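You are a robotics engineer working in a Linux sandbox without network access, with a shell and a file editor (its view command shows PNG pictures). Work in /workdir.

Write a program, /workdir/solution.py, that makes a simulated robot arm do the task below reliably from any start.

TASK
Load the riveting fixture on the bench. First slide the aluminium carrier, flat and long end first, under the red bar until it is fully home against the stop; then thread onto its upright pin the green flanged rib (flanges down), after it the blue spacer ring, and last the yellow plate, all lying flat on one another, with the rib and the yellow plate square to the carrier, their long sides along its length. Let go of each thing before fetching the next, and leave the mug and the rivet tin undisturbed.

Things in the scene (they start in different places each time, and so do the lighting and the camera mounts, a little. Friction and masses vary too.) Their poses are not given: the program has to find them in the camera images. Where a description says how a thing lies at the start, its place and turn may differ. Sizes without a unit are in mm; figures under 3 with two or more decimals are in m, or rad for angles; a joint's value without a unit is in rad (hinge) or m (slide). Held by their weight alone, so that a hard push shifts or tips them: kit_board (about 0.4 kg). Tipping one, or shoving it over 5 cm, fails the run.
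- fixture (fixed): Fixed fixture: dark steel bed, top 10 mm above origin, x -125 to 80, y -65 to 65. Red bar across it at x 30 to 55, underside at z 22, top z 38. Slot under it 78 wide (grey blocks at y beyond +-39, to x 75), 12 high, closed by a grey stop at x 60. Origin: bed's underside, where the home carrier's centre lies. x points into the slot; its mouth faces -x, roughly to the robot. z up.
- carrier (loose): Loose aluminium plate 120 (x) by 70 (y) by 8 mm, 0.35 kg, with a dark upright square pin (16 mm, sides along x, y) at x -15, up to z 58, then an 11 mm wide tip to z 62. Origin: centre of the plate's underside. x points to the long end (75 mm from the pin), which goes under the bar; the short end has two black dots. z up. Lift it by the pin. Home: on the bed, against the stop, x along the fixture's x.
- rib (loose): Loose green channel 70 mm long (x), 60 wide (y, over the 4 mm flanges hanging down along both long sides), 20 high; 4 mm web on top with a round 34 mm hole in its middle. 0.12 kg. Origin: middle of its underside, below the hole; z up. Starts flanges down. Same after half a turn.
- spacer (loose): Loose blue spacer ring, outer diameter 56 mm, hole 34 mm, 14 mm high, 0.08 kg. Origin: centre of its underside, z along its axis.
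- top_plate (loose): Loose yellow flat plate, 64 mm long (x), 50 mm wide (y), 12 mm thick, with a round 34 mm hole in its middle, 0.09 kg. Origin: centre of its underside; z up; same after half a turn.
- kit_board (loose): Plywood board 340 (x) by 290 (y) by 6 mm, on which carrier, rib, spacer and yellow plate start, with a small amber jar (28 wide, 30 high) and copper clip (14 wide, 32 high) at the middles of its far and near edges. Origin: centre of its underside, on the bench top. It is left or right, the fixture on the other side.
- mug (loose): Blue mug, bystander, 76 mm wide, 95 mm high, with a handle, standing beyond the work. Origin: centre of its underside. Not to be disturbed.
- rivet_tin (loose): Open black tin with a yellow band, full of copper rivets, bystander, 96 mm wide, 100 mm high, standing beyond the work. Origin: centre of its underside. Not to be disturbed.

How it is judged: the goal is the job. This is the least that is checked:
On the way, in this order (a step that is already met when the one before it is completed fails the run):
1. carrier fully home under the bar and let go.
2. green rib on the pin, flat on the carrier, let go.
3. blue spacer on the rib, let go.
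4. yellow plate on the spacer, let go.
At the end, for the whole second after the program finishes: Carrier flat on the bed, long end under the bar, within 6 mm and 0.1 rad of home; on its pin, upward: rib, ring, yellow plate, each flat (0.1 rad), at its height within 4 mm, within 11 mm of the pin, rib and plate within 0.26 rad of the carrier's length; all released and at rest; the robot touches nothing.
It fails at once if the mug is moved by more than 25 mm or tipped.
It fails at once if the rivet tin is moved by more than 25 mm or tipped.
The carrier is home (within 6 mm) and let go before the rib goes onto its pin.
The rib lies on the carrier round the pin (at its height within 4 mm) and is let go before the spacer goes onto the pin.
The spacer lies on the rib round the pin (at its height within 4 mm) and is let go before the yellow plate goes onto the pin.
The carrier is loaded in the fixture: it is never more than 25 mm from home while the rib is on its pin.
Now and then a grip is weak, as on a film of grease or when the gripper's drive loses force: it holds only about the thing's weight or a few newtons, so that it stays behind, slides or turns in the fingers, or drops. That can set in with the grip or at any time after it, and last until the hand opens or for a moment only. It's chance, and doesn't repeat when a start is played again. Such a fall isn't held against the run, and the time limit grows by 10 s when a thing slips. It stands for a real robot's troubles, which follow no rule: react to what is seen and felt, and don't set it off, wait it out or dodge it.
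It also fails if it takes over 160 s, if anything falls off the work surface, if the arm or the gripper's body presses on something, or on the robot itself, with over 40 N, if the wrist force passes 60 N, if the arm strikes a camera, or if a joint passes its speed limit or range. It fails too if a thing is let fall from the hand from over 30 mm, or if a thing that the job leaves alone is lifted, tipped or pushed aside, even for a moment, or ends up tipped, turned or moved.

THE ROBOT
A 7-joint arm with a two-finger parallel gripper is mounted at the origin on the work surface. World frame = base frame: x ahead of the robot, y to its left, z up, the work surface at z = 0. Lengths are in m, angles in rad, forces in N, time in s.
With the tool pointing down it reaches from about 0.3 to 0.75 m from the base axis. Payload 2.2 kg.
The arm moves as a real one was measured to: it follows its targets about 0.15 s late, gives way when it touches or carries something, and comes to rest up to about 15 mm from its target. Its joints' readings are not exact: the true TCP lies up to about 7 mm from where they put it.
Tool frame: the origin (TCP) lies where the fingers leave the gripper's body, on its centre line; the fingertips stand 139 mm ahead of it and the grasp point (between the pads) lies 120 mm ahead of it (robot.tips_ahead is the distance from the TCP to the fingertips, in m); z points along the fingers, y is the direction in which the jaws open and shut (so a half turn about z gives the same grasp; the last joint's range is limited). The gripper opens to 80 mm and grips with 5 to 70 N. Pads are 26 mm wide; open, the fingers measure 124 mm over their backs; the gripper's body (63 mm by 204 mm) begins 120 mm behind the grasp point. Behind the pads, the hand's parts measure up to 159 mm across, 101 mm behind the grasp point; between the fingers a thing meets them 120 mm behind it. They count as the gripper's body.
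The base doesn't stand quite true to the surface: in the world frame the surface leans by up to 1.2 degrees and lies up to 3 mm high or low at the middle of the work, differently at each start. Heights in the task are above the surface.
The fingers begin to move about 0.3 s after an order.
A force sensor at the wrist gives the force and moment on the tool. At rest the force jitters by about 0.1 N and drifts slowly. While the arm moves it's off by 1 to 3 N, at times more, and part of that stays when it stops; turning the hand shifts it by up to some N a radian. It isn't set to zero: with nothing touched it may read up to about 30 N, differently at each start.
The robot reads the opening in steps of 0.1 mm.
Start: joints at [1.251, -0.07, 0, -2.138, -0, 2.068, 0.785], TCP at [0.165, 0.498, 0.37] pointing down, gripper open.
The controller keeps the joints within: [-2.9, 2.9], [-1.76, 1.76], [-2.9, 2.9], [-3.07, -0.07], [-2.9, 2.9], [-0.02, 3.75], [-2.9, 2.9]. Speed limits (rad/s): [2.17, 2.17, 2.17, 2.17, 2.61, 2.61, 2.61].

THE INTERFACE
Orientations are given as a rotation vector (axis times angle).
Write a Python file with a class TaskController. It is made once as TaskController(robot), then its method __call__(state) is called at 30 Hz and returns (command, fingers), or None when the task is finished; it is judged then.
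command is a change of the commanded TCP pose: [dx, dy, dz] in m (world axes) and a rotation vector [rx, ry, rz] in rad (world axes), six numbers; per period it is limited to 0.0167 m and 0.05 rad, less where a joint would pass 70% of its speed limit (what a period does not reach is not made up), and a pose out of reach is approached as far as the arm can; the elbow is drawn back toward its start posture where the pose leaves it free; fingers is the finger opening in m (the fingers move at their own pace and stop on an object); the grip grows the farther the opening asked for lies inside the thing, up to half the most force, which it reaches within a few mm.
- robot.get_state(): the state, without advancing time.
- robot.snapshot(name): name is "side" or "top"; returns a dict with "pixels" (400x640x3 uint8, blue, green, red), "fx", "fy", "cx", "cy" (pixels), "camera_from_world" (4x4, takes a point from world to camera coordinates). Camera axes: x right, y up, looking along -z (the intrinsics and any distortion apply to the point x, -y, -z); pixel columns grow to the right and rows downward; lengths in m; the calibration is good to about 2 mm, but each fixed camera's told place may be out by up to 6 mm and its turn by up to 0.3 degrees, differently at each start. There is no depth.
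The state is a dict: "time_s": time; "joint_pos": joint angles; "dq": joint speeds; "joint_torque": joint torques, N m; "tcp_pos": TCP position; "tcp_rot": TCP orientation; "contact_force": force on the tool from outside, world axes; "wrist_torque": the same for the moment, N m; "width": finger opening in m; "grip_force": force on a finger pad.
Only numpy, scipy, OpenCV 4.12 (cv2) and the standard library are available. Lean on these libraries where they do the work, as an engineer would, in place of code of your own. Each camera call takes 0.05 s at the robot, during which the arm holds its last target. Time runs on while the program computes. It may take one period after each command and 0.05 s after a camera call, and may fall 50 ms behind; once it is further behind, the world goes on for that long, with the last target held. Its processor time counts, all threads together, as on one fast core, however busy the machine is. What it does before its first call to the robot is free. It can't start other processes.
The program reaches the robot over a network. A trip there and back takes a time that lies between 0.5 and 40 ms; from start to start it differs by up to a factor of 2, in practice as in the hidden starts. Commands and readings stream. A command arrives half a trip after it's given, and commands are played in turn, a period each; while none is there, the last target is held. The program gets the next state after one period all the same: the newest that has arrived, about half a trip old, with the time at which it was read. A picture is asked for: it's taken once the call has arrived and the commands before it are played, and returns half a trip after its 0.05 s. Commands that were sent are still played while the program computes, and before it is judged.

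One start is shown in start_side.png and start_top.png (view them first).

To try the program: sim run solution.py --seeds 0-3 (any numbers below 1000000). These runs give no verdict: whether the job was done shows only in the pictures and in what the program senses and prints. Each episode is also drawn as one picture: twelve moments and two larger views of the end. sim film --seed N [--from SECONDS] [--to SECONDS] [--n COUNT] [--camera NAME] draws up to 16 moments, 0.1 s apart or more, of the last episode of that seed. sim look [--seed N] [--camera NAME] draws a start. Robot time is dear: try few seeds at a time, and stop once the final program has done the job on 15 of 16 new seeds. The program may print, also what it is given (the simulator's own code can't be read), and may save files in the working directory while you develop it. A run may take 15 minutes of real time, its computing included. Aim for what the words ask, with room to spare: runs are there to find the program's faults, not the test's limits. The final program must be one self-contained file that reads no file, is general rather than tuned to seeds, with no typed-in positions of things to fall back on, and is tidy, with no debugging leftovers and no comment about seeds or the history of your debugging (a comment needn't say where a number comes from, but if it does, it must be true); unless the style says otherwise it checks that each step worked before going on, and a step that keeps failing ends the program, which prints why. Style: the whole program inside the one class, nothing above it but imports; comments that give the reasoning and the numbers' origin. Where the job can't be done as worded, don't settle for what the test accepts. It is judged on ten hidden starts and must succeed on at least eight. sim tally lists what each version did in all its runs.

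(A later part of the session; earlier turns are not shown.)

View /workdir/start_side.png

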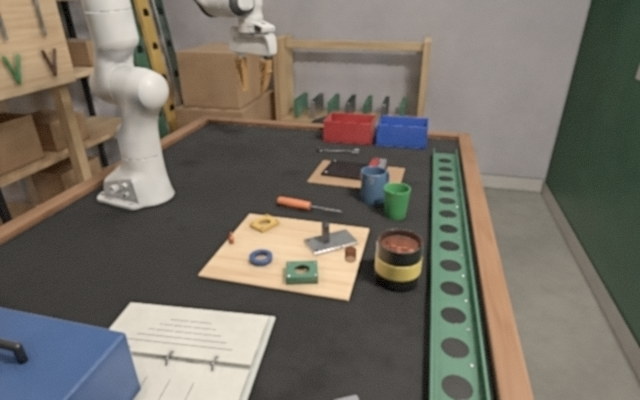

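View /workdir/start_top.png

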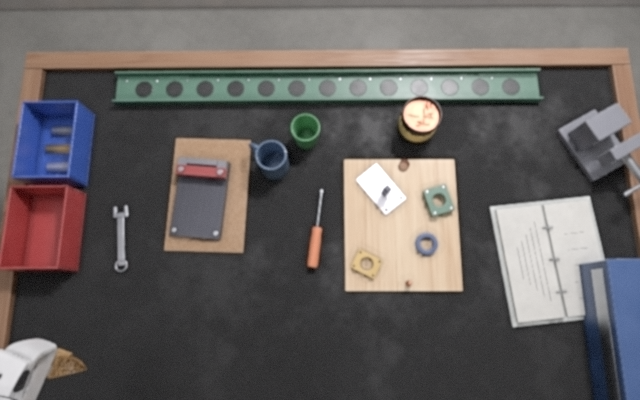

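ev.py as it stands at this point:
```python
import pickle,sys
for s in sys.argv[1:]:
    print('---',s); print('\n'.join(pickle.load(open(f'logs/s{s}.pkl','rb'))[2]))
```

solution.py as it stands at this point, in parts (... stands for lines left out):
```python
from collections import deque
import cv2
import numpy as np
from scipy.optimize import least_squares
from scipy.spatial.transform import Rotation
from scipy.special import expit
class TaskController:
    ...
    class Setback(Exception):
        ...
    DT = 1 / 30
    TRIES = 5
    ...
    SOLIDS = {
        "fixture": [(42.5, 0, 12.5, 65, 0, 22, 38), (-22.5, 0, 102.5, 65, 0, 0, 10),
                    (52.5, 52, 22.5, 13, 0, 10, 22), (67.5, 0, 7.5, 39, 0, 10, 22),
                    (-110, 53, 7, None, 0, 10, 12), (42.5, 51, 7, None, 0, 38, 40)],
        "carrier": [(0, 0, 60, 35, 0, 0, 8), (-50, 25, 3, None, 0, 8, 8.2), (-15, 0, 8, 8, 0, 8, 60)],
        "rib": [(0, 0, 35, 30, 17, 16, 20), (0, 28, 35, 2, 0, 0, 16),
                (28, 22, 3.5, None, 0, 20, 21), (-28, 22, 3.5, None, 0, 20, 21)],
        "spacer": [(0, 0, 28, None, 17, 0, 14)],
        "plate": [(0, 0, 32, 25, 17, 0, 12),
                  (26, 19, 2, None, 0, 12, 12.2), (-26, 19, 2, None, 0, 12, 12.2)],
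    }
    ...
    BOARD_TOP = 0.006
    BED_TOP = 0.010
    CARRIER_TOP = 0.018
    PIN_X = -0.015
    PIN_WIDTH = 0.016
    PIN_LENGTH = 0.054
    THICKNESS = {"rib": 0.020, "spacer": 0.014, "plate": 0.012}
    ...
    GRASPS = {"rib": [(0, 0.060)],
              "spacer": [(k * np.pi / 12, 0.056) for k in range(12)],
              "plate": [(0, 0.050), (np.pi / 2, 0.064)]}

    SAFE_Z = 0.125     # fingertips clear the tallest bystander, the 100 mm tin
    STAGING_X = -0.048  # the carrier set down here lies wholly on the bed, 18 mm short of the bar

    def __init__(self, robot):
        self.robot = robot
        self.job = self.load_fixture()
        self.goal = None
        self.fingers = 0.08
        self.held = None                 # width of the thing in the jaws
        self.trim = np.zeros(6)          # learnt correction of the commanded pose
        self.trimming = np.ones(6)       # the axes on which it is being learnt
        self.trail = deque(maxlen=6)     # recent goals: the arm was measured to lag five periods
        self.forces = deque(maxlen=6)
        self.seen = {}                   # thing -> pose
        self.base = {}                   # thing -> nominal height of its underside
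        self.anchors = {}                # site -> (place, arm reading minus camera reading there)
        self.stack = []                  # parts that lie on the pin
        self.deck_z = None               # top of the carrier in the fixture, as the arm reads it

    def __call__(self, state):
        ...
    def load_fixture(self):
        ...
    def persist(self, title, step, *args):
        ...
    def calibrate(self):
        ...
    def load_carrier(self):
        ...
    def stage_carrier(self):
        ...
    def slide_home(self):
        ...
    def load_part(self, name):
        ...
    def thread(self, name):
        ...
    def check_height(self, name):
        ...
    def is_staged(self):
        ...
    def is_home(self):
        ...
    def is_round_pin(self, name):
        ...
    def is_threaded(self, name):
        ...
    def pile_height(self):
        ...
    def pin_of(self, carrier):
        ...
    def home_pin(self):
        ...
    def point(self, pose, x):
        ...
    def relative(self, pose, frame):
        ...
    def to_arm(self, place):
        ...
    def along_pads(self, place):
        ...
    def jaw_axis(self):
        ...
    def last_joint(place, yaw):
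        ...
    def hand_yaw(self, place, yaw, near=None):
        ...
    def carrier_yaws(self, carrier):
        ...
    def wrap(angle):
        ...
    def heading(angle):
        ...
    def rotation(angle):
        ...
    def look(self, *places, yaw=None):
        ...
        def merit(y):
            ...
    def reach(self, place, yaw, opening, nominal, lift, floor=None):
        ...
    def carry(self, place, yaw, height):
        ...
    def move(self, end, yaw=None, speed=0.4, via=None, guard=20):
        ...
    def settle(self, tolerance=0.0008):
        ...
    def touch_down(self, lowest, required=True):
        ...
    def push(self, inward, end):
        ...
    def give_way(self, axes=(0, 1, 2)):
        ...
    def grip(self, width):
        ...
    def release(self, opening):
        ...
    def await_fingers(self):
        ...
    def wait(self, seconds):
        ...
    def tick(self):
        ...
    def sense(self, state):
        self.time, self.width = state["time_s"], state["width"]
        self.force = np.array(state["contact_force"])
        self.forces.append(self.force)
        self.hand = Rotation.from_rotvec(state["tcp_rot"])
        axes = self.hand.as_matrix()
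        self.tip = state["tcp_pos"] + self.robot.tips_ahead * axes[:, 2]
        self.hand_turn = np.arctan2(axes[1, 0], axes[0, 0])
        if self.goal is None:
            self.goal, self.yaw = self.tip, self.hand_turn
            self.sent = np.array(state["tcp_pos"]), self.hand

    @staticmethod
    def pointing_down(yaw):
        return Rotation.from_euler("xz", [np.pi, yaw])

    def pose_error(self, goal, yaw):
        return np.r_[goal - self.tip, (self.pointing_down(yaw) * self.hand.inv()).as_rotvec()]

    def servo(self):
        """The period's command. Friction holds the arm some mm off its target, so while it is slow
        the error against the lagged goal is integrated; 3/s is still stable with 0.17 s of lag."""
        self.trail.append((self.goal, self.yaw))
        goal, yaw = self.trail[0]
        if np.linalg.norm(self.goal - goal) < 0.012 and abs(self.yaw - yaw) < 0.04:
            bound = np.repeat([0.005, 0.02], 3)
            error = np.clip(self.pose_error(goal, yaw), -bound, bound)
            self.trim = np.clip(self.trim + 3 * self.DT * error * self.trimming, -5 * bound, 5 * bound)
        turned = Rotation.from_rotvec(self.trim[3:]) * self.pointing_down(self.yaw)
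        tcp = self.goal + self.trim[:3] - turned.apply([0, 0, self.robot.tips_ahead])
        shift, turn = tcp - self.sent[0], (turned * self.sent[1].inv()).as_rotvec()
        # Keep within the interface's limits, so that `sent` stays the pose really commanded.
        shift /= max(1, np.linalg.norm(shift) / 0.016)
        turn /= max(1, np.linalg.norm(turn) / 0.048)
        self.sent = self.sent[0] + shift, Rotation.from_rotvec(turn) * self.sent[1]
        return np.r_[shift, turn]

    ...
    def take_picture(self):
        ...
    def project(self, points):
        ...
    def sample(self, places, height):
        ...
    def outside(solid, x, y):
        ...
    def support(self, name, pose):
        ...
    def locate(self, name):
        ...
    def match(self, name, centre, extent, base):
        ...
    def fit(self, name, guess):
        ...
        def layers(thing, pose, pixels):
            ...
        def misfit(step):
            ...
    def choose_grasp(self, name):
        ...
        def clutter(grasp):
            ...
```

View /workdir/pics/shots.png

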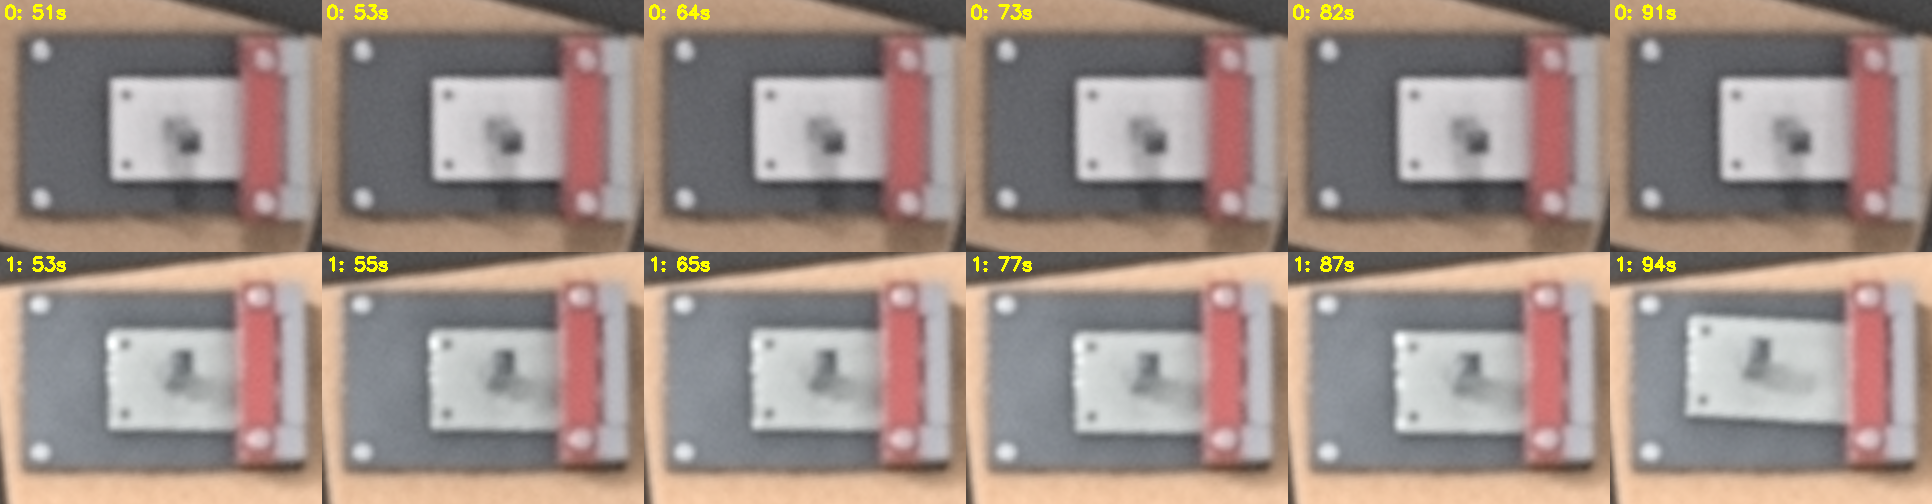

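```bash
cd /workdir; cat > fr.py <<'E'
import pickle,numpy as np,cv2,sys
from scipy.spatial.transform import Rotation as Rot
from scipy.optimize import least_squares
np.set_printoptions(precision=3,suppress=True,linewidth=200)
DH=[(0,.333,0),(0,0,-1),(0,.316,1),(.0825,0,1),(-.0825,.384,-1),(0,0,1),(.088,0,1)]
def fk(q):
    R=np.eye(3);p=np.zeros(3);Z=[];P=[]
    for (a,d,al),t in zip(DH,q):
        p=p+R[:,0]*a; R=R@Rot.from_euler('XZ',[al*np.pi/2,t]).as_matrix(); p=p+R[:,2]*d; Z.append(R[:,2]);P.append(p)
    return np.array(Z),np.array(P)
def jac(q,pt):
    Z,P=fk(q); return np.vstack([np.cross(Z,pt-P).T,Z.T])
def data(s):
    L=pickle.load(open(f'logs/s{s}.pkl','rb'))[0]
    t=L[:,0];q=L[:,23:30]; e=np.c_[L[:,1:4]+L[:,17:20]-L[:,5:8], L[:,8:11]+L[:,20:23]]
    dq=np.gradient(q,t,axis=0)
    J=np.array([jac(a,b) for a,b in zip(q,L[:,5:8])])
    F=L[:,11:14]-np.median(L[:,11:14],0)
    ok=(np.linalg.norm(F,axis=1)<2)&(L[:,30]==0)&(np.gradient(t)<.04)
    return t,q,dq,e,J,ok,L
if __name__=='__main__':
  import matplotlib; matplotlib.use('Agg'); import matplotlib.pyplot as plt
  fig,ax=plt.subplots(2,7,figsize=(21,8))
  for r,s in enumerate((0,1)):
    t,q,dq,e,J,ok,L=data(s)
    Z,P=fk(q[0]); print(L[0,5:8]-P[-1])
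    Kq=np.diag([40,30,50,25,35,25,10.]);Kx=np.diag([750,750,750,15,15,15.]);Dq=np.diag([4,6,5,5,3,2,1.]);Dx=np.diag([37,37,37,2,2,2.])
    tau=[]
    for i in range(len(t)):
        Z,P=fk(q[i]); Jf=jac(q[i],P[-1]+.107*Z[-1])
        eq=np.linalg.pinv(J[i])@e[i]-dq[i]*.05
        tau.append((Kq+Jf.T@Kx@Jf)@eq-(Dq+Jf.T@Dx@Jf)@dq[i])
    tau=np.array(tau)
    for j in range(7):
        ax[r,j].plot(dq[ok,j],tau[ok,j],'.',ms=2); ax[r,j].set_xlim(-.25,.25); ax[r,j].set_ylim(-4,4); ax[r,j].grid()
  plt.tight_layout(); plt.savefig('pics/fr.png',dpi=90)
E
python3 fr.py
```

```text
Traceback (most recent call last):
  File "/workdir/fr.py", line 22, in <module>
    import matplotlib; matplotlib.use('Agg'); import matplotlib.pyplot as plt
    ^^^^^^^^^^^^^^^^^
ModuleNotFoundError: No module named 'matplotlib'
```

```bash
cd /workdir; python3 - <<'E'
s=open('fr.py').read()
s=s.replace("  import matplotlib; matplotlib.use('Agg'); import matplotlib.pyplot as plt\n  fig,ax=plt.subplots(2,7,figsize=(21,8))\n","  im=np.full((800,7*270,3),255,np.uint8)\n")
s=s[:s.index("        ax[r,j].plot")]+"""        x0,y0=135+270*j,200+400*r
        for k in range(-3,4): cv2.line(im,(x0-125,y0+50*k),(x0+125,y0+50*k),(200,200,200) if k else (0,0,0))
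        cv2.line(im,(x0,y0-190),(x0,y0+190),(0,0,0))
        for a,b in zip(dq[ok,j],tau[ok,j]):
            if abs(a)<.25 and abs(b)<3.8: cv2.circle(im,(int(x0+a*500),int(y0-b*50)),1,(200,0,0))
  cv2.imwrite('pics/fr.png',im)
"""
open('fr.py','w').write(s)
E
python3 fr.py
```

View /workdir/pics/fr.png

```text
[-0.    -0.001 -0.312]
[-0.    -0.001 -0.312]
```

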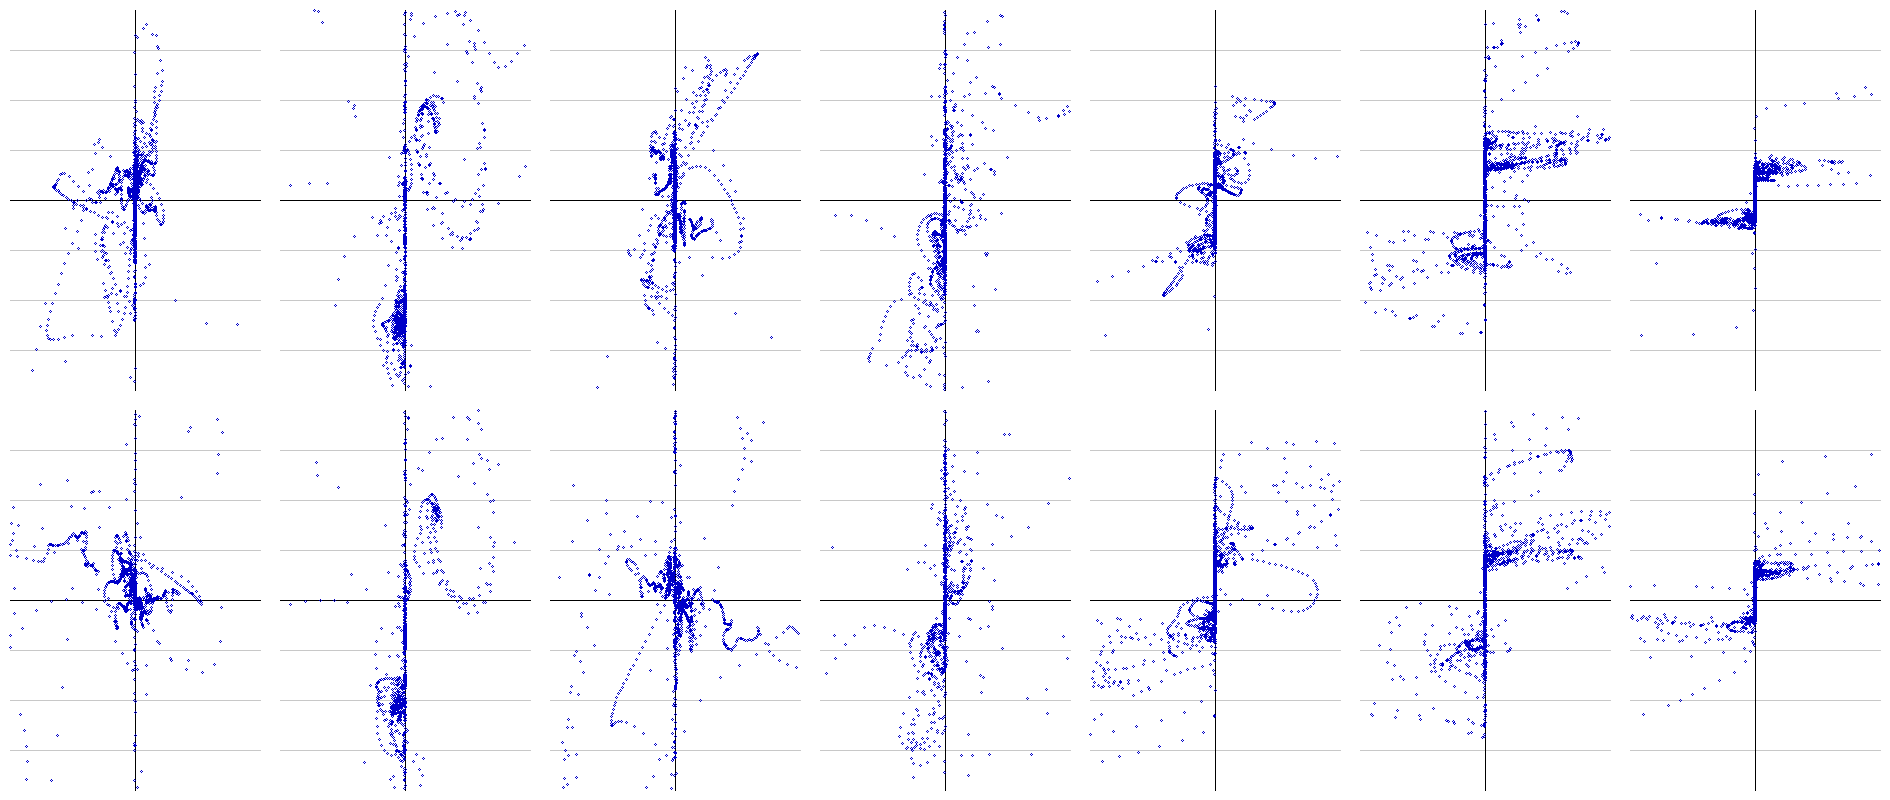

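```bash
cd /workdir; cat > fr2.py <<'E'
from fr import *
D=[data(s) for s in (0,1)]
for name,sel in (('s0',[0]),('s1',[1]),('both',[0,1])):
  t,q,dq,e,J,ok=[np.concatenate([D[k][i] for k in sel]) for i in range(6)]
  ddq=np.gradient(dq,axis=0)*30
  m=ok&(np.abs(dq[:,[1,3,5]]).min(1)>.006)&(np.abs(dq).max(1)<.25)&(np.abs(ddq).max(1)<.6)
  eq=np.einsum('nij,nj->ni',np.linalg.pinv(J),e)
  s=np.sign(dq)
  A=np.c_[s[m][:,[1,3,5]],np.ones(m.sum())]
  print(name,m.sum(),np.unique(s[m][:,[1,3,5]],axis=0,return_counts=True))
  for j in (1,3,5):
    B=np.c_[A,dq[m,j]]; c=np.linalg.lstsq(B,eq[m,j],rcond=None)[0]; print(j+1,c*1e3,(eq[m,j]-B@c).std()*1e3,eq[m,j].std()*1e3)
  for j in range(7):
    mm=ok&(abs(dq[:,j])>.006)&(np.abs(dq).max(1)<.25)&(np.abs(ddq).max(1)<.6)
    B=np.c_[s[mm,j],np.ones(mm.sum())]; y=eq[mm,j]-.15*dq[mm,j]; c=np.linalg.lstsq(B,y,rcond=None)[0]; print(' diag',j+1,mm.sum(),c*1e3,(y-B@c).std()*1e3)
E
python3 fr2.py
```

```text
s0 88 (array([[-1., -1., -1.],
       [-1., -1.,  1.],
       [-1.,  1., -1.],
       [ 1., -1.,  1.],
       [ 1.,  1.,  1.]]), array([18, 19,  1, 18, 32]))
2 [22.491  3.195 -0.733 -4.747 83.612] 5.808016356339679 29.0410924558184
4 [ 15.355  10.398  -8.468  -6.743 156.593] 5.317730813173274 24.72525824823333
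6 [  7.865 -14.377  29.47   -0.306  48.404] 3.7268883699180573 28.793943036326223
 diag 1 392 [-4.631  3.156] 6.64745075114368
 diag 2 538 [14.593 -8.386] 8.843713925171102
 diag 3 385 [-4.979 -1.14 ] 7.112751746075103
 diag 4 340 [ 12.383 -10.992] 10.499890467904857
 diag 5 295 [7.146 1.166] 7.9604902608835095
 diag 6 453 [26.725 -0.902] 9.059826024135809
 diag 7 328 [17.314  2.661] 7.399933694934812
s1 132 (array([[-1., -1., -1.],
       [-1., -1.,  1.],
       [-1.,  1.,  1.],
       [ 1., -1.,  1.],
       [ 1.,  1.,  1.]]), array([41, 20,  1, 12, 58]))
2 [21.906 -0.699  1.803 -2.149 87.991] 4.425439001303852 26.976748448245953
4 [ 13.52    4.514  -7.174  -2.772 190.883] 3.66090465340825 19.016694362439445
6 [  7.459 -14.125  32.308  -0.344  56.721] 4.511215129784093 30.666200818610356
 diag 1 706 [-6.435  2.588] 6.464812632705483
 diag 2 449 [17.861 -4.076] 7.713934164544985
 diag 3 704 [-5.946 -0.926] 6.141680331681957
 diag 4 306 [11.179 -8.038] 8.718915428407453
 diag 5 319 [15.88   3.151] 5.876447382253858
 diag 6 340 [26.439 -0.617] 8.914201653763936
 diag 7 271 [23.574  3.136] 8.705373584957044
both 220 (array([[-1., -1., -1.],
       [-1., -1.,  1.],
       [-1.,  1., -1.],
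       [-1.,  1.,  1.],
       [ 1., -1.,  1.],
       [ 1.,  1.,  1.]]), array([59, 39,  1,  1, 30, 90]))
2 [22.344  1.579  0.076 -2.752 76.284] 5.738475635346056 27.842018344206505
4 [ 13.959   8.1    -8.798  -3.918 163.16 ] 5.737868874375011 21.814264075577277
6 [  6.834 -13.296  30.975  -0.415  63.131] 4.4458801724925765 30.180651538355118
 diag 1 1098 [-5.69   2.986] 6.585696862845929
 diag 2 987 [15.939 -6.545] 8.667788725031155
 diag 3 1089 [-5.567 -1.081] 6.517012036042744
 diag 4 646 [11.886 -9.605] 9.848869013560392
 diag 5 614 [11.15   1.144] 8.048458304776325
 diag 6 793 [26.605 -0.782] 8.998960984217522
 diag 7 599 [20.048  3.533] 8.602645903719614
```

```bash
cd /workdir; cat > arm.py <<'E'
"""Offline stand-in for the arm: joint + Cartesian impedance, Coulomb friction."""
import numpy as np
from scipy.spatial.transform import Rotation as Rot
DH=[(0,.333,0),(0,0,-1),(0,.316,1),(.0825,0,1),(-.0825,.384,-1),(0,0,1),(.088,0,1)]
MS=[4.97,.65,3.23,3.59,1.23,1.67,1.6]
CM=np.array([[0,0,-.05],[0,-.03,0],[.03,.04,-.07],[-.05,.1,.03],[-.01,.04,-.04],[.06,-.01,-.01],[0,0,.12]])
def fk(q):
    R=np.eye(3);p=np.zeros(3);Rs=[];P=[]
    for (a,d,al),t in zip(DH,q):
        c,s=np.cos(t),np.sin(t); ca=1-abs(al)
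        p=p+R[:,0]*a; R=R@np.array([[c,-s,0],[s*ca,c*ca,-al],[s*al,c*al,ca]]); p=p+R[:,2]*d; Rs.append(R);P.append(p)
    return np.array(Rs),np.array(P)
def J(Rs,P,pt): Z=Rs[:,:,2]; return np.vstack([np.cross(Z,pt-P).T,Z.T])
RZ=Rot.from_euler('z',-np.pi/4).as_matrix()
class Arm:
    def __init__(s,f,q0=[1.251,-.067,0,-2.137,0,2.068,.785],delay=2,kx=1,arm=.1):
        s.q=np.array(q0,float);s.q0=np.array([1.251,-.067,0,-2.137,0,2.068,.785]);s.qd=s.q.copy();s.dq=np.zeros(7);s.f=np.array(f,float);s.buf=[s.qd.copy()]*delay
        s.p,s.R=s.pose(s.q); s.t=0; s.kx=kx; s.fr=np.zeros(7); s.arm=arm; s.load=np.zeros(6)
    def pose(s,q):
        Rs,P=fk(q); return P[-1]+.173*Rs[-1][:,2],Rot.from_matrix(Rs[-1]@RZ)
    def state(s):
        p,R=s.pose(s.q); return dict(time_s=s.t,tcp_pos=p,tcp_rot=R.as_rotvec(),joint_pos=s.q.copy(),dq=s.dq.copy(),width=.08,contact_force=np.zeros(3),grip_force=0)
    def step(s,c):
        s.p=s.p+c[:3]; s.R=Rot.from_rotvec(c[3:])*s.R
        for it in range(2):
            Rs,P=fk(s.qd); p,R=s.pose(s.qd); Jt=J(Rs,P,p); pi=np.linalg.pinv(Jt)
            s.qd=s.qd+pi@np.r_[s.p-p,(s.R*R.inv()).as_rotvec()]+(it==0)*.03*(np.eye(7)-pi@Jt)@(s.q0-s.qd)
        s.buf.append(s.qd.copy()); qd=s.buf.pop(0)
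        Rs,P=fk(s.q); Jf=J(Rs,P,P[-1]+.107*Rs[-1][:,2]); M=np.eye(7)*s.arm
        for i in range(7):
            Ji=J(Rs,P,P[i]+Rs[i]@CM[i]); Ji[:,i+1:]=0; M=M+MS[i]*Ji[:3].T@Ji[:3]+.01*Ji[3:].T@Ji[3:]
        K=np.diag([40,30,50,25,35,25,10.])+s.kx*Jf.T@np.diag([750,750,750,15,15,15.])@Jf
        D=np.diag([4,6,5,5,3,2,1.])+Jf.T@np.diag([37,37,37,2,2,2.])@Jf
        h=1/120; W=np.linalg.inv(M+h*D)*h
        for _ in range(4):
            v=W@(M@s.dq/h+K@(qd-s.q)+Jf.T@s.load)+W@s.fr
            for it in range(4):
                for j in range(7):
                    n=min(max(s.fr[j]-v[j]/W[j,j],-s.f[j]),s.f[j]); v=v+W[:,j]*(n-s.fr[j]); s.fr[j]=n
            s.dq=v; s.q=s.q+h*v
        s.t+=1/30
E
cat > rep.py <<'E'
from arm import *; import pickle,sys
from scipy.optimize import least_squares
from multiprocessing import Pool
np.set_printoptions(precision=2,suppress=True,linewidth=200)
def seq(s):
    if s=='i':
        L,_=pickle.load(open('ident.pkl','rb')); L=L[:570]
        return [(l[1],Rot.from_rotvec(l[2])) for l in L[1:]],np.array([l[0]['joint_pos'] for l in L[:-1]])
    L=pickle.load(open(f'logs/s{s}.pkl','rb'))[0][:800]
    out=[]
    for r in L:
        R=Rot.from_rotvec(r[20:23])*Rot.from_euler('xz',[np.pi,r[4]]); out.append((r[1:4]+r[17:20]-R.apply([0,0,.139]),R))
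    return out,L[:,23:30]
def run(x,C,Q,delay):
    a=Arm(x[:7],delay=delay,kx=x[7],arm=x[8]); E=[]
    for (p,R),q in zip(C,Q):
        p1,R1=a.pose(a.q);p2,R2=a.pose(q)
        E.append(np.r_[(p1+R1.apply([0,0,.139])-p2-R2.apply([0,0,.139]))*1e3,(R1*R2.inv()).as_rotvec()*200])
        a.step(np.r_[p-a.p,(R*a.R.inv()).as_rotvec()])
    return np.array(E)
def fit(a):
    s,delay=a
    C,Q=seq(s); slow=np.abs(np.gradient(Q,axis=0)).max(1)*30<.2
    r=least_squares(lambda x:run(x,C,Q,delay)[slow].ravel(),[.6,1.6,.6,1,.7,.9,.4,1,.1],diff_step=.05,max_nfev=7,loss='soft_l1',bounds=(0.01,5))
    print(s,delay,r.x,r.fun.reshape(-1,6).std(0),r.cost,flush=True)
Pool(4).map(fit,[('i',1),(0,1),(1,1),('i',0),(0,0),(1,0),(0,2),('i',2)])
E
time OMP_NUM_THREADS=1 python3 rep.py
```

```text
i 1 [0.36 1.07 0.77 0.81 0.81 1.12 0.25 0.82 0.29] [1.67 1.99 1.01 1.83 0.7  1.72] 1808.9780677680262
i 0 [0.4  1.07 0.78 0.85 0.81 1.14 0.26 0.79 0.3 ] [2.15 2.52 1.15 1.83 0.78 1.8 ] 1979.102836299669
0 1 [0.45 1.17 0.72 0.65 0.41 0.95 0.2  0.53 0.38] [1.44 1.96 1.6  1.81 0.98 2.16] 2786.0692266140168
1 1 [0.49 1.01 0.87 1.09 0.95 0.68 0.49 0.67 0.13] [1.75 1.69 1.76 0.96 1.84 2.1 ] 3119.9008429399773
0 0 [0.43 1.21 0.73 0.66 0.41 0.96 0.18 0.49 0.46] [1.69 2.09 1.85 1.83 1.17 2.26] 2932.162491828498
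1 0 [0.54 1.19 0.97 0.97 1.05 0.69 0.4  0.62 0.11] [2.   2.18 2.23 0.97 2.   2.02] 3431.8515663101616
0 2 [0.4  1.27 0.65 0.79 0.45 1.01 0.21 0.68 0.33] [1.32 1.82 1.51 1.72 0.86 2.23] 2749.2027547148436
i 2 [0.32 1.05 0.72 0.8  0.79 1.08 0.25 0.85 0.27] [1.28 1.67 0.92 1.84 0.62 1.65] 1688.733075605444

real	3m21.979s
user	11m42.300s
sys	0m0.250s
```

```bash
cd /workdir; python3 - <<'E'
s=open('solution.py').read()
a=s.index("    def servo(self):"); b=s.index("        shift, turn = tcp - self.sent[0]")
s=s[:a]+'''    def jacobians(self):
        """Joint speeds to the twists of the fingertip point and of the arm's flange."""
        origin, frame, origins, axes = np.zeros(3), np.eye(3), [], []
        for (offset, length, twist), angle in zip(self.LINKS, self.joints):
            origin = origin + offset * frame[:, 0]
            frame = frame @ Rotation.from_euler("XZ", [twist * np.pi / 2, angle]).as_matrix()
            origin = origin + length * frame[:, 2]
            origins.append(origin)
            axes.append(frame[:, 2])
        return [np.hstack([np.cross(axes, point - origins), axes]).T for point in (self.tip, origin)]

    def servo(self):
        """The period's command: the goal, plus what it takes to overcome the joints' friction.

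        Left alone, friction swings the fingertips some 8 mm sideways whenever the motion reverses.
        So each joint is leant on, with about its friction, the way it has to go. What error is
        left is integrated while the hand is slow.
        """
        last_goal, last_yaw = self.trail[-1] if self.trail else (self.goal, self.yaw)
        self.trail.append((self.goal, self.yaw))
        goal, yaw = self.trail[0]
        error = np.zeros(6)
        if np.linalg.norm(self.goal - goal) < self.SLOW and abs(self.yaw - yaw) < 0.04:
            error = self.trimming * np.clip(self.pose_error(goal, yaw), -self.ERROR_CAP, self.ERROR_CAP)
        self.trim = np.clip(self.trim + self.KI * self.DT * error, -5 * self.ERROR_CAP, 5 * self.ERROR_CAP)

        tip, flange = self.jacobians()
        wanted = np.r_[self.goal - last_goal, 0, 0, self.yaw - last_yaw] + self.KE * self.DT * error
        self.lean = np.clip(self.lean + np.linalg.pinv(tip) @ wanted / self.PLAY, -1, 1)
        stiffness = np.diag(self.JOINT_STIFFNESS) + flange.T @ np.diag(self.FLANGE_STIFFNESS) @ flange
        lead = self.trim + tip @ np.linalg.solve(stiffness, self.AL * self.lean * self.FRICTION)

        turned = Rotation.from_rotvec(lead[3:]) * self.pointing_down(self.yaw)
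        tcp = self.goal + lead[:3] - turned.apply([0, 0, self.robot.tips_ahead])
'''+s[b:]
s=s.replace('''    def __init__(self, robot):
''','''    # The arm's links (modified Denavit-Hartenberg a, d, quarter turns of twist) are a Franka
    # Panda's, which match this arm's readings. With these stiffnesses and joint frictions (N m)
    # a model of the arm followed its logged motion to about 2 mm.
    LINKS = [(0, 0.333, 0), (0, 0, -1), (0, 0.316, 1), (0.0825, 0, 1), (-0.0825, 0.384, -1),
             (0, 0, 1), (0.088, 0.107, 1)]
    JOINT_STIFFNESS = [40, 30, 50, 25, 35, 25, 10]
    FLANGE_STIFFNESS = [525, 525, 525, 10.5, 10.5, 10.5]
    FRICTION = np.array([0.4, 1.15, 0.75, 0.85, 0.7, 0.95, 0.3])
    ERROR_CAP = np.repeat([0.005, 0.02], 3)
    KI=2; KE=1; PLAY=0.001; AL=0.8; SLOW=0.012

    def __init__(self, robot):
''')
s=s.replace("        self.trail = deque(","        self.lean = np.zeros(7)          # share of its friction that each joint is pushed with\n        self.trail = deque(")
s=s.replace('''        self.force = np.array(state''','''        self.joints = state["joint_pos"]
        self.force = np.array(state''')
open('solution.py','w').write(s)
E
cat > tune.py <<'E'
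from arm import *; from solution import TaskController as T
from multiprocessing import Pool
import itertools,sys
np.set_printoptions(precision=1,suppress=True,linewidth=200)
class R: tips_ahead=.139
def trial(par,seed,verbose=False):
    rng=np.random.default_rng(seed); a=Arm(np.array([.4,1.15,.75,.85,.7,.95,.3])*rng.uniform(.6,1.4,7),delay=2,kx=rng.uniform(.55,.9),arm=rng.uniform(.1,.35))
    a.load[2]=rng.uniform(-2,2)
    c=T(R()); c.__dict__.update(par); M={}
    def rec(n,g):
        t=c.time; e=[0]
        for _ in g:
            e.append(np.linalg.norm((c.tip-c.goal)[:2])*1e3); yield
            if verbose: print(n,(c.tip-c.goal)*1e3,c.pose_error(c.goal,c.yaw)[3:]*1e3,c.lean)
        M[n]=(c.time-t) if n[0]=='t' else max(e)
    def job():
        p=np.array([rng.uniform(.4,.66),rng.uniform(-.3,.3)]); p2=np.array([rng.uniform(.4,.6),rng.uniform(-.3,.3)])
        yield from c.move([*p,.125],rng.uniform(-1,1)); yield from c.move([*p,.056]); yield from rec('t1',c.settle(.002))
        yield from rec('down',c.move([*p,.028],speed=.06)); yield from rec('slow',c.touch_down(.003,False))
        yield from rec('up',c.move([*p,.006],speed=.06)); yield from rec('t2',c.settle()); yield from rec('hold',c.wait(.8)); M['z']=abs(c.tip[2]-c.goal[2])*1e3
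        yield from rec('lift',c.move([*p,.085],speed=.15)); yield from c.move([*p2,.085],0,speed=.3); yield from rec('t3',c.settle())
        yield from rec('thread',c.touch_down(.03,False))
    c.job=job()
    while (o:=c(a.state())) is not None: a.step(o[0])
    return M
def ev(par):
    Ms=[trial(par,s) for s in range(6)]
    return par,' '.join(f'{k} {np.mean([m[k] for m in Ms]):.1f}/{max(m[k] for m in Ms):.1f}' for k in Ms[0])
if __name__=='__main__':
    for r in Pool(4).imap(ev,eval(sys.argv[1])): print(*r,flush=True)
E
time OMP_NUM_THREADS=1 python3 tune.py "[dict(AL=0,KI=3)]+[dict(AL=a,KI=k,KE=e,PLAY=p) for a in (.7,.95) for k in (1.5,2.5) for e,p in ((0,.001),(1,.001),(3,.001),(1,.003),(3,.003))]"
```

```text
{'AL': 0, 'KI': 3} t1 1.3/1.9 down 6.1/12.0 slow 6.1/12.0 up 0.8/1.3 t2 1.8/2.0 hold 1.0/1.4 z 0.2/0.3 lift 3.6/6.4 t3 1.4/2.0 thread 2.4/2.4
{'AL': 0.7, 'KI': 1.5, 'KE': 0, 'PLAY': 0.001} t1 1.6/2.0 down 6.1/11.1 slow 6.7/12.6 up 2.0/4.3 t2 1.8/2.0 hold 1.3/2.1 z 0.1/0.1 lift 3.9/8.8 t3 1.5/2.0 thread 2.4/2.4
{'AL': 0.7, 'KI': 1.5, 'KE': 1, 'PLAY': 0.001} t1 0.8/1.0 down 3.2/4.5 slow 2.0/2.9 up 0.6/1.0 t2 1.8/2.0 hold 1.0/1.4 z 0.1/0.2 lift 2.3/3.9 t3 1.2/1.5 thread 2.4/2.4
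{'AL': 0.7, 'KI': 1.5, 'KE': 3, 'PLAY': 0.001} t1 0.7/0.8 down 3.3/4.8 slow 1.8/2.5 up 1.2/2.9 t2 1.5/2.0 hold 1.2/1.8 z 0.2/0.5 lift 2.8/6.4 t3 1.1/1.6 thread 2.4/2.4
{'AL': 0.7, 'KI': 1.5, 'KE': 1, 'PLAY': 0.003} t1 0.9/1.3 down 3.5/4.1 slow 2.3/3.0 up 0.9/1.5 t2 1.5/2.0 hold 0.8/1.2 z 0.1/0.1 lift 2.7/5.7 t3 1.4/1.9 thread 2.4/2.4
{'AL': 0.7, 'KI': 1.5, 'KE': 3, 'PLAY': 0.003} t1 0.8/1.0 down 3.3/4.9 slow 1.8/2.4 up 0.7/0.9 t2 1.6/2.0 hold 1.0/1.9 z 0.0/0.1 lift 2.3/3.4 t3 1.2/1.7 thread 2.4/2.4
{'AL': 0.7, 'KI': 2.5, 'KE': 0, 'PLAY': 0.001} t1 1.5/2.0 down 8.2/13.0 slow 8.3/13.2 up 1.6/2.4 t2 1.5/2.0 hold 0.8/1.1 z 0.1/0.2 lift 4.5/9.1 t3 1.6/2.0 thread 2.4/2.4
{'AL': 0.7, 'KI': 2.5, 'KE': 1, 'PLAY': 0.001} t1 1.0/1.2 down 3.4/5.5 slow 2.3/3.8 up 0.7/1.3 t2 1.2/1.8 hold 0.8/1.5 z 0.1/0.5 lift 2.4/4.1 t3 1.2/2.0 thread 2.4/2.4
{'AL': 0.7, 'KI': 2.5, 'KE': 3, 'PLAY': 0.001} t1 1.0/1.2 down 3.1/5.8 slow 2.1/3.5 up 0.9/1.7 t2 1.2/2.0 hold 0.7/0.8 z 0.2/0.3 lift 2.8/7.2 t3 1.0/1.5 thread 2.4/2.4
{'AL': 0.7, 'KI': 2.5, 'KE': 1, 'PLAY': 0.003} t1 1.2/1.6 down 3.5/7.0 slow 2.5/5.2 up 0.9/1.2 t2 1.2/2.0 hold 0.7/0.8 z 0.2/0.3 lift 3.2/5.2 t3 1.1/1.5 thread 2.4/2.4
{'AL': 0.7, 'KI': 2.5, 'KE': 3, 'PLAY': 0.003} t1 1.0/1.2 down 3.3/5.6 slow 2.2/3.7 up 0.5/0.9 t2 1.4/2.0 hold 0.7/1.0 z 0.1/0.2 lift 2.3/2.6 t3 1.2/2.0 thread 2.4/2.4
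{'AL': 0.95, 'KI': 1.5, 'KE': 0, 'PLAY': 0.001} t1 1.9/2.0 down 7.1/9.2 slow 8.3/11.1 up 1.8/3.1 t2 1.7/2.0 hold 1.8/2.9 z 0.2/0.5 lift 5.7/11.9 t3 2.0/2.0 thread 2.4/2.4
{'AL': 0.95, 'KI': 1.5, 'KE': 1, 'PLAY': 0.001} t1 1.0/1.2 down 2.2/3.2 slow 1.5/2.4 up 0.8/1.5 t2 1.2/1.9 hold 1.4/2.9 z 0.5/0.8 lift 2.0/2.7 t3 1.2/1.7 thread 2.4/2.4
{'AL': 0.95, 'KI': 1.5, 'KE': 3, 'PLAY': 0.001} t1 0.8/1.0 down 2.6/4.0 slow 1.6/2.2 up 1.5/2.8 t2 1.2/2.0 hold 1.0/1.9 z 0.4/0.9 lift 2.1/3.4 t3 1.2/2.0 thread 2.4/2.4
{'AL': 0.95, 'KI': 1.5, 'KE': 1, 'PLAY': 0.003} t1 1.1/1.7 down 2.8/6.0 slow 2.3/4.7 up 1.0/1.9 t2 1.2/2.0 hold 1.1/1.7 z 0.2/0.9 lift 3.2/5.8 t3 1.3/2.0 thread 2.4/2.4
{'AL': 0.95, 'KI': 1.5, 'KE': 3, 'PLAY': 0.003} t1 1.0/1.2 down 2.3/3.3 slow 1.4/1.9 up 0.7/1.1 t2 1.2/2.0 hold 1.4/2.4 z 0.4/1.0 lift 2.1/2.4 t3 1.4/2.0 thread 2.4/2.4
{'AL': 0.95, 'KI': 2.5, 'KE': 0, 'PLAY': 0.001} t1 1.5/1.8 down 8.9/11.0 slow 8.8/12.0 up 1.8/3.0 t2 1.9/2.0 hold 1.3/1.7 z 0.4/0.8 lift 8.7/13.6 t3 1.6/2.0 thread 2.4/2.4
{'AL': 0.95, 'KI': 2.5, 'KE': 1, 'PLAY': 0.001} t1 0.9/1.2 down 2.4/3.4 slow 1.6/2.0 up 1.0/2.1 t2 1.3/2.0 hold 1.3/1.9 z 0.7/1.8 lift 2.2/3.2 t3 1.2/2.0 thread 2.4/2.4
{'AL': 0.95, 'KI': 2.5, 'KE': 3, 'PLAY': 0.001} t1 0.7/1.1 down 3.1/4.5 slow 1.5/2.2 up 1.3/3.1 t2 1.2/2.0 hold 1.2/1.9 z 0.5/1.1 lift 1.8/2.5 t3 1.5/2.0 thread 2.4/2.4
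{'AL': 0.95, 'KI': 2.5, 'KE': 1, 'PLAY': 0.003} t1 1.1/1.6 down 3.3/6.6 slow 2.5/4.6 up 0.9/1.5 t2 1.4/2.0 hold 1.3/2.4 z 0.4/1.4 lift 3.2/6.9 t3 1.4/2.0 thread 2.4/2.4
{'AL': 0.95, 'KI': 2.5, 'KE': 3, 'PLAY': 0.003} t1 0.9/1.2 down 2.7/4.0 slow 1.6/1.8 up 0.8/1.5 t2 1.2/2.0 hold 1.4/2.0 z 0.5/1.0 lift 2.7/3.7 t3 1.4/2.0 thread 2.4/2.4

real	0m47.094s
user	2m43.000s
sys	0m0.249s
```

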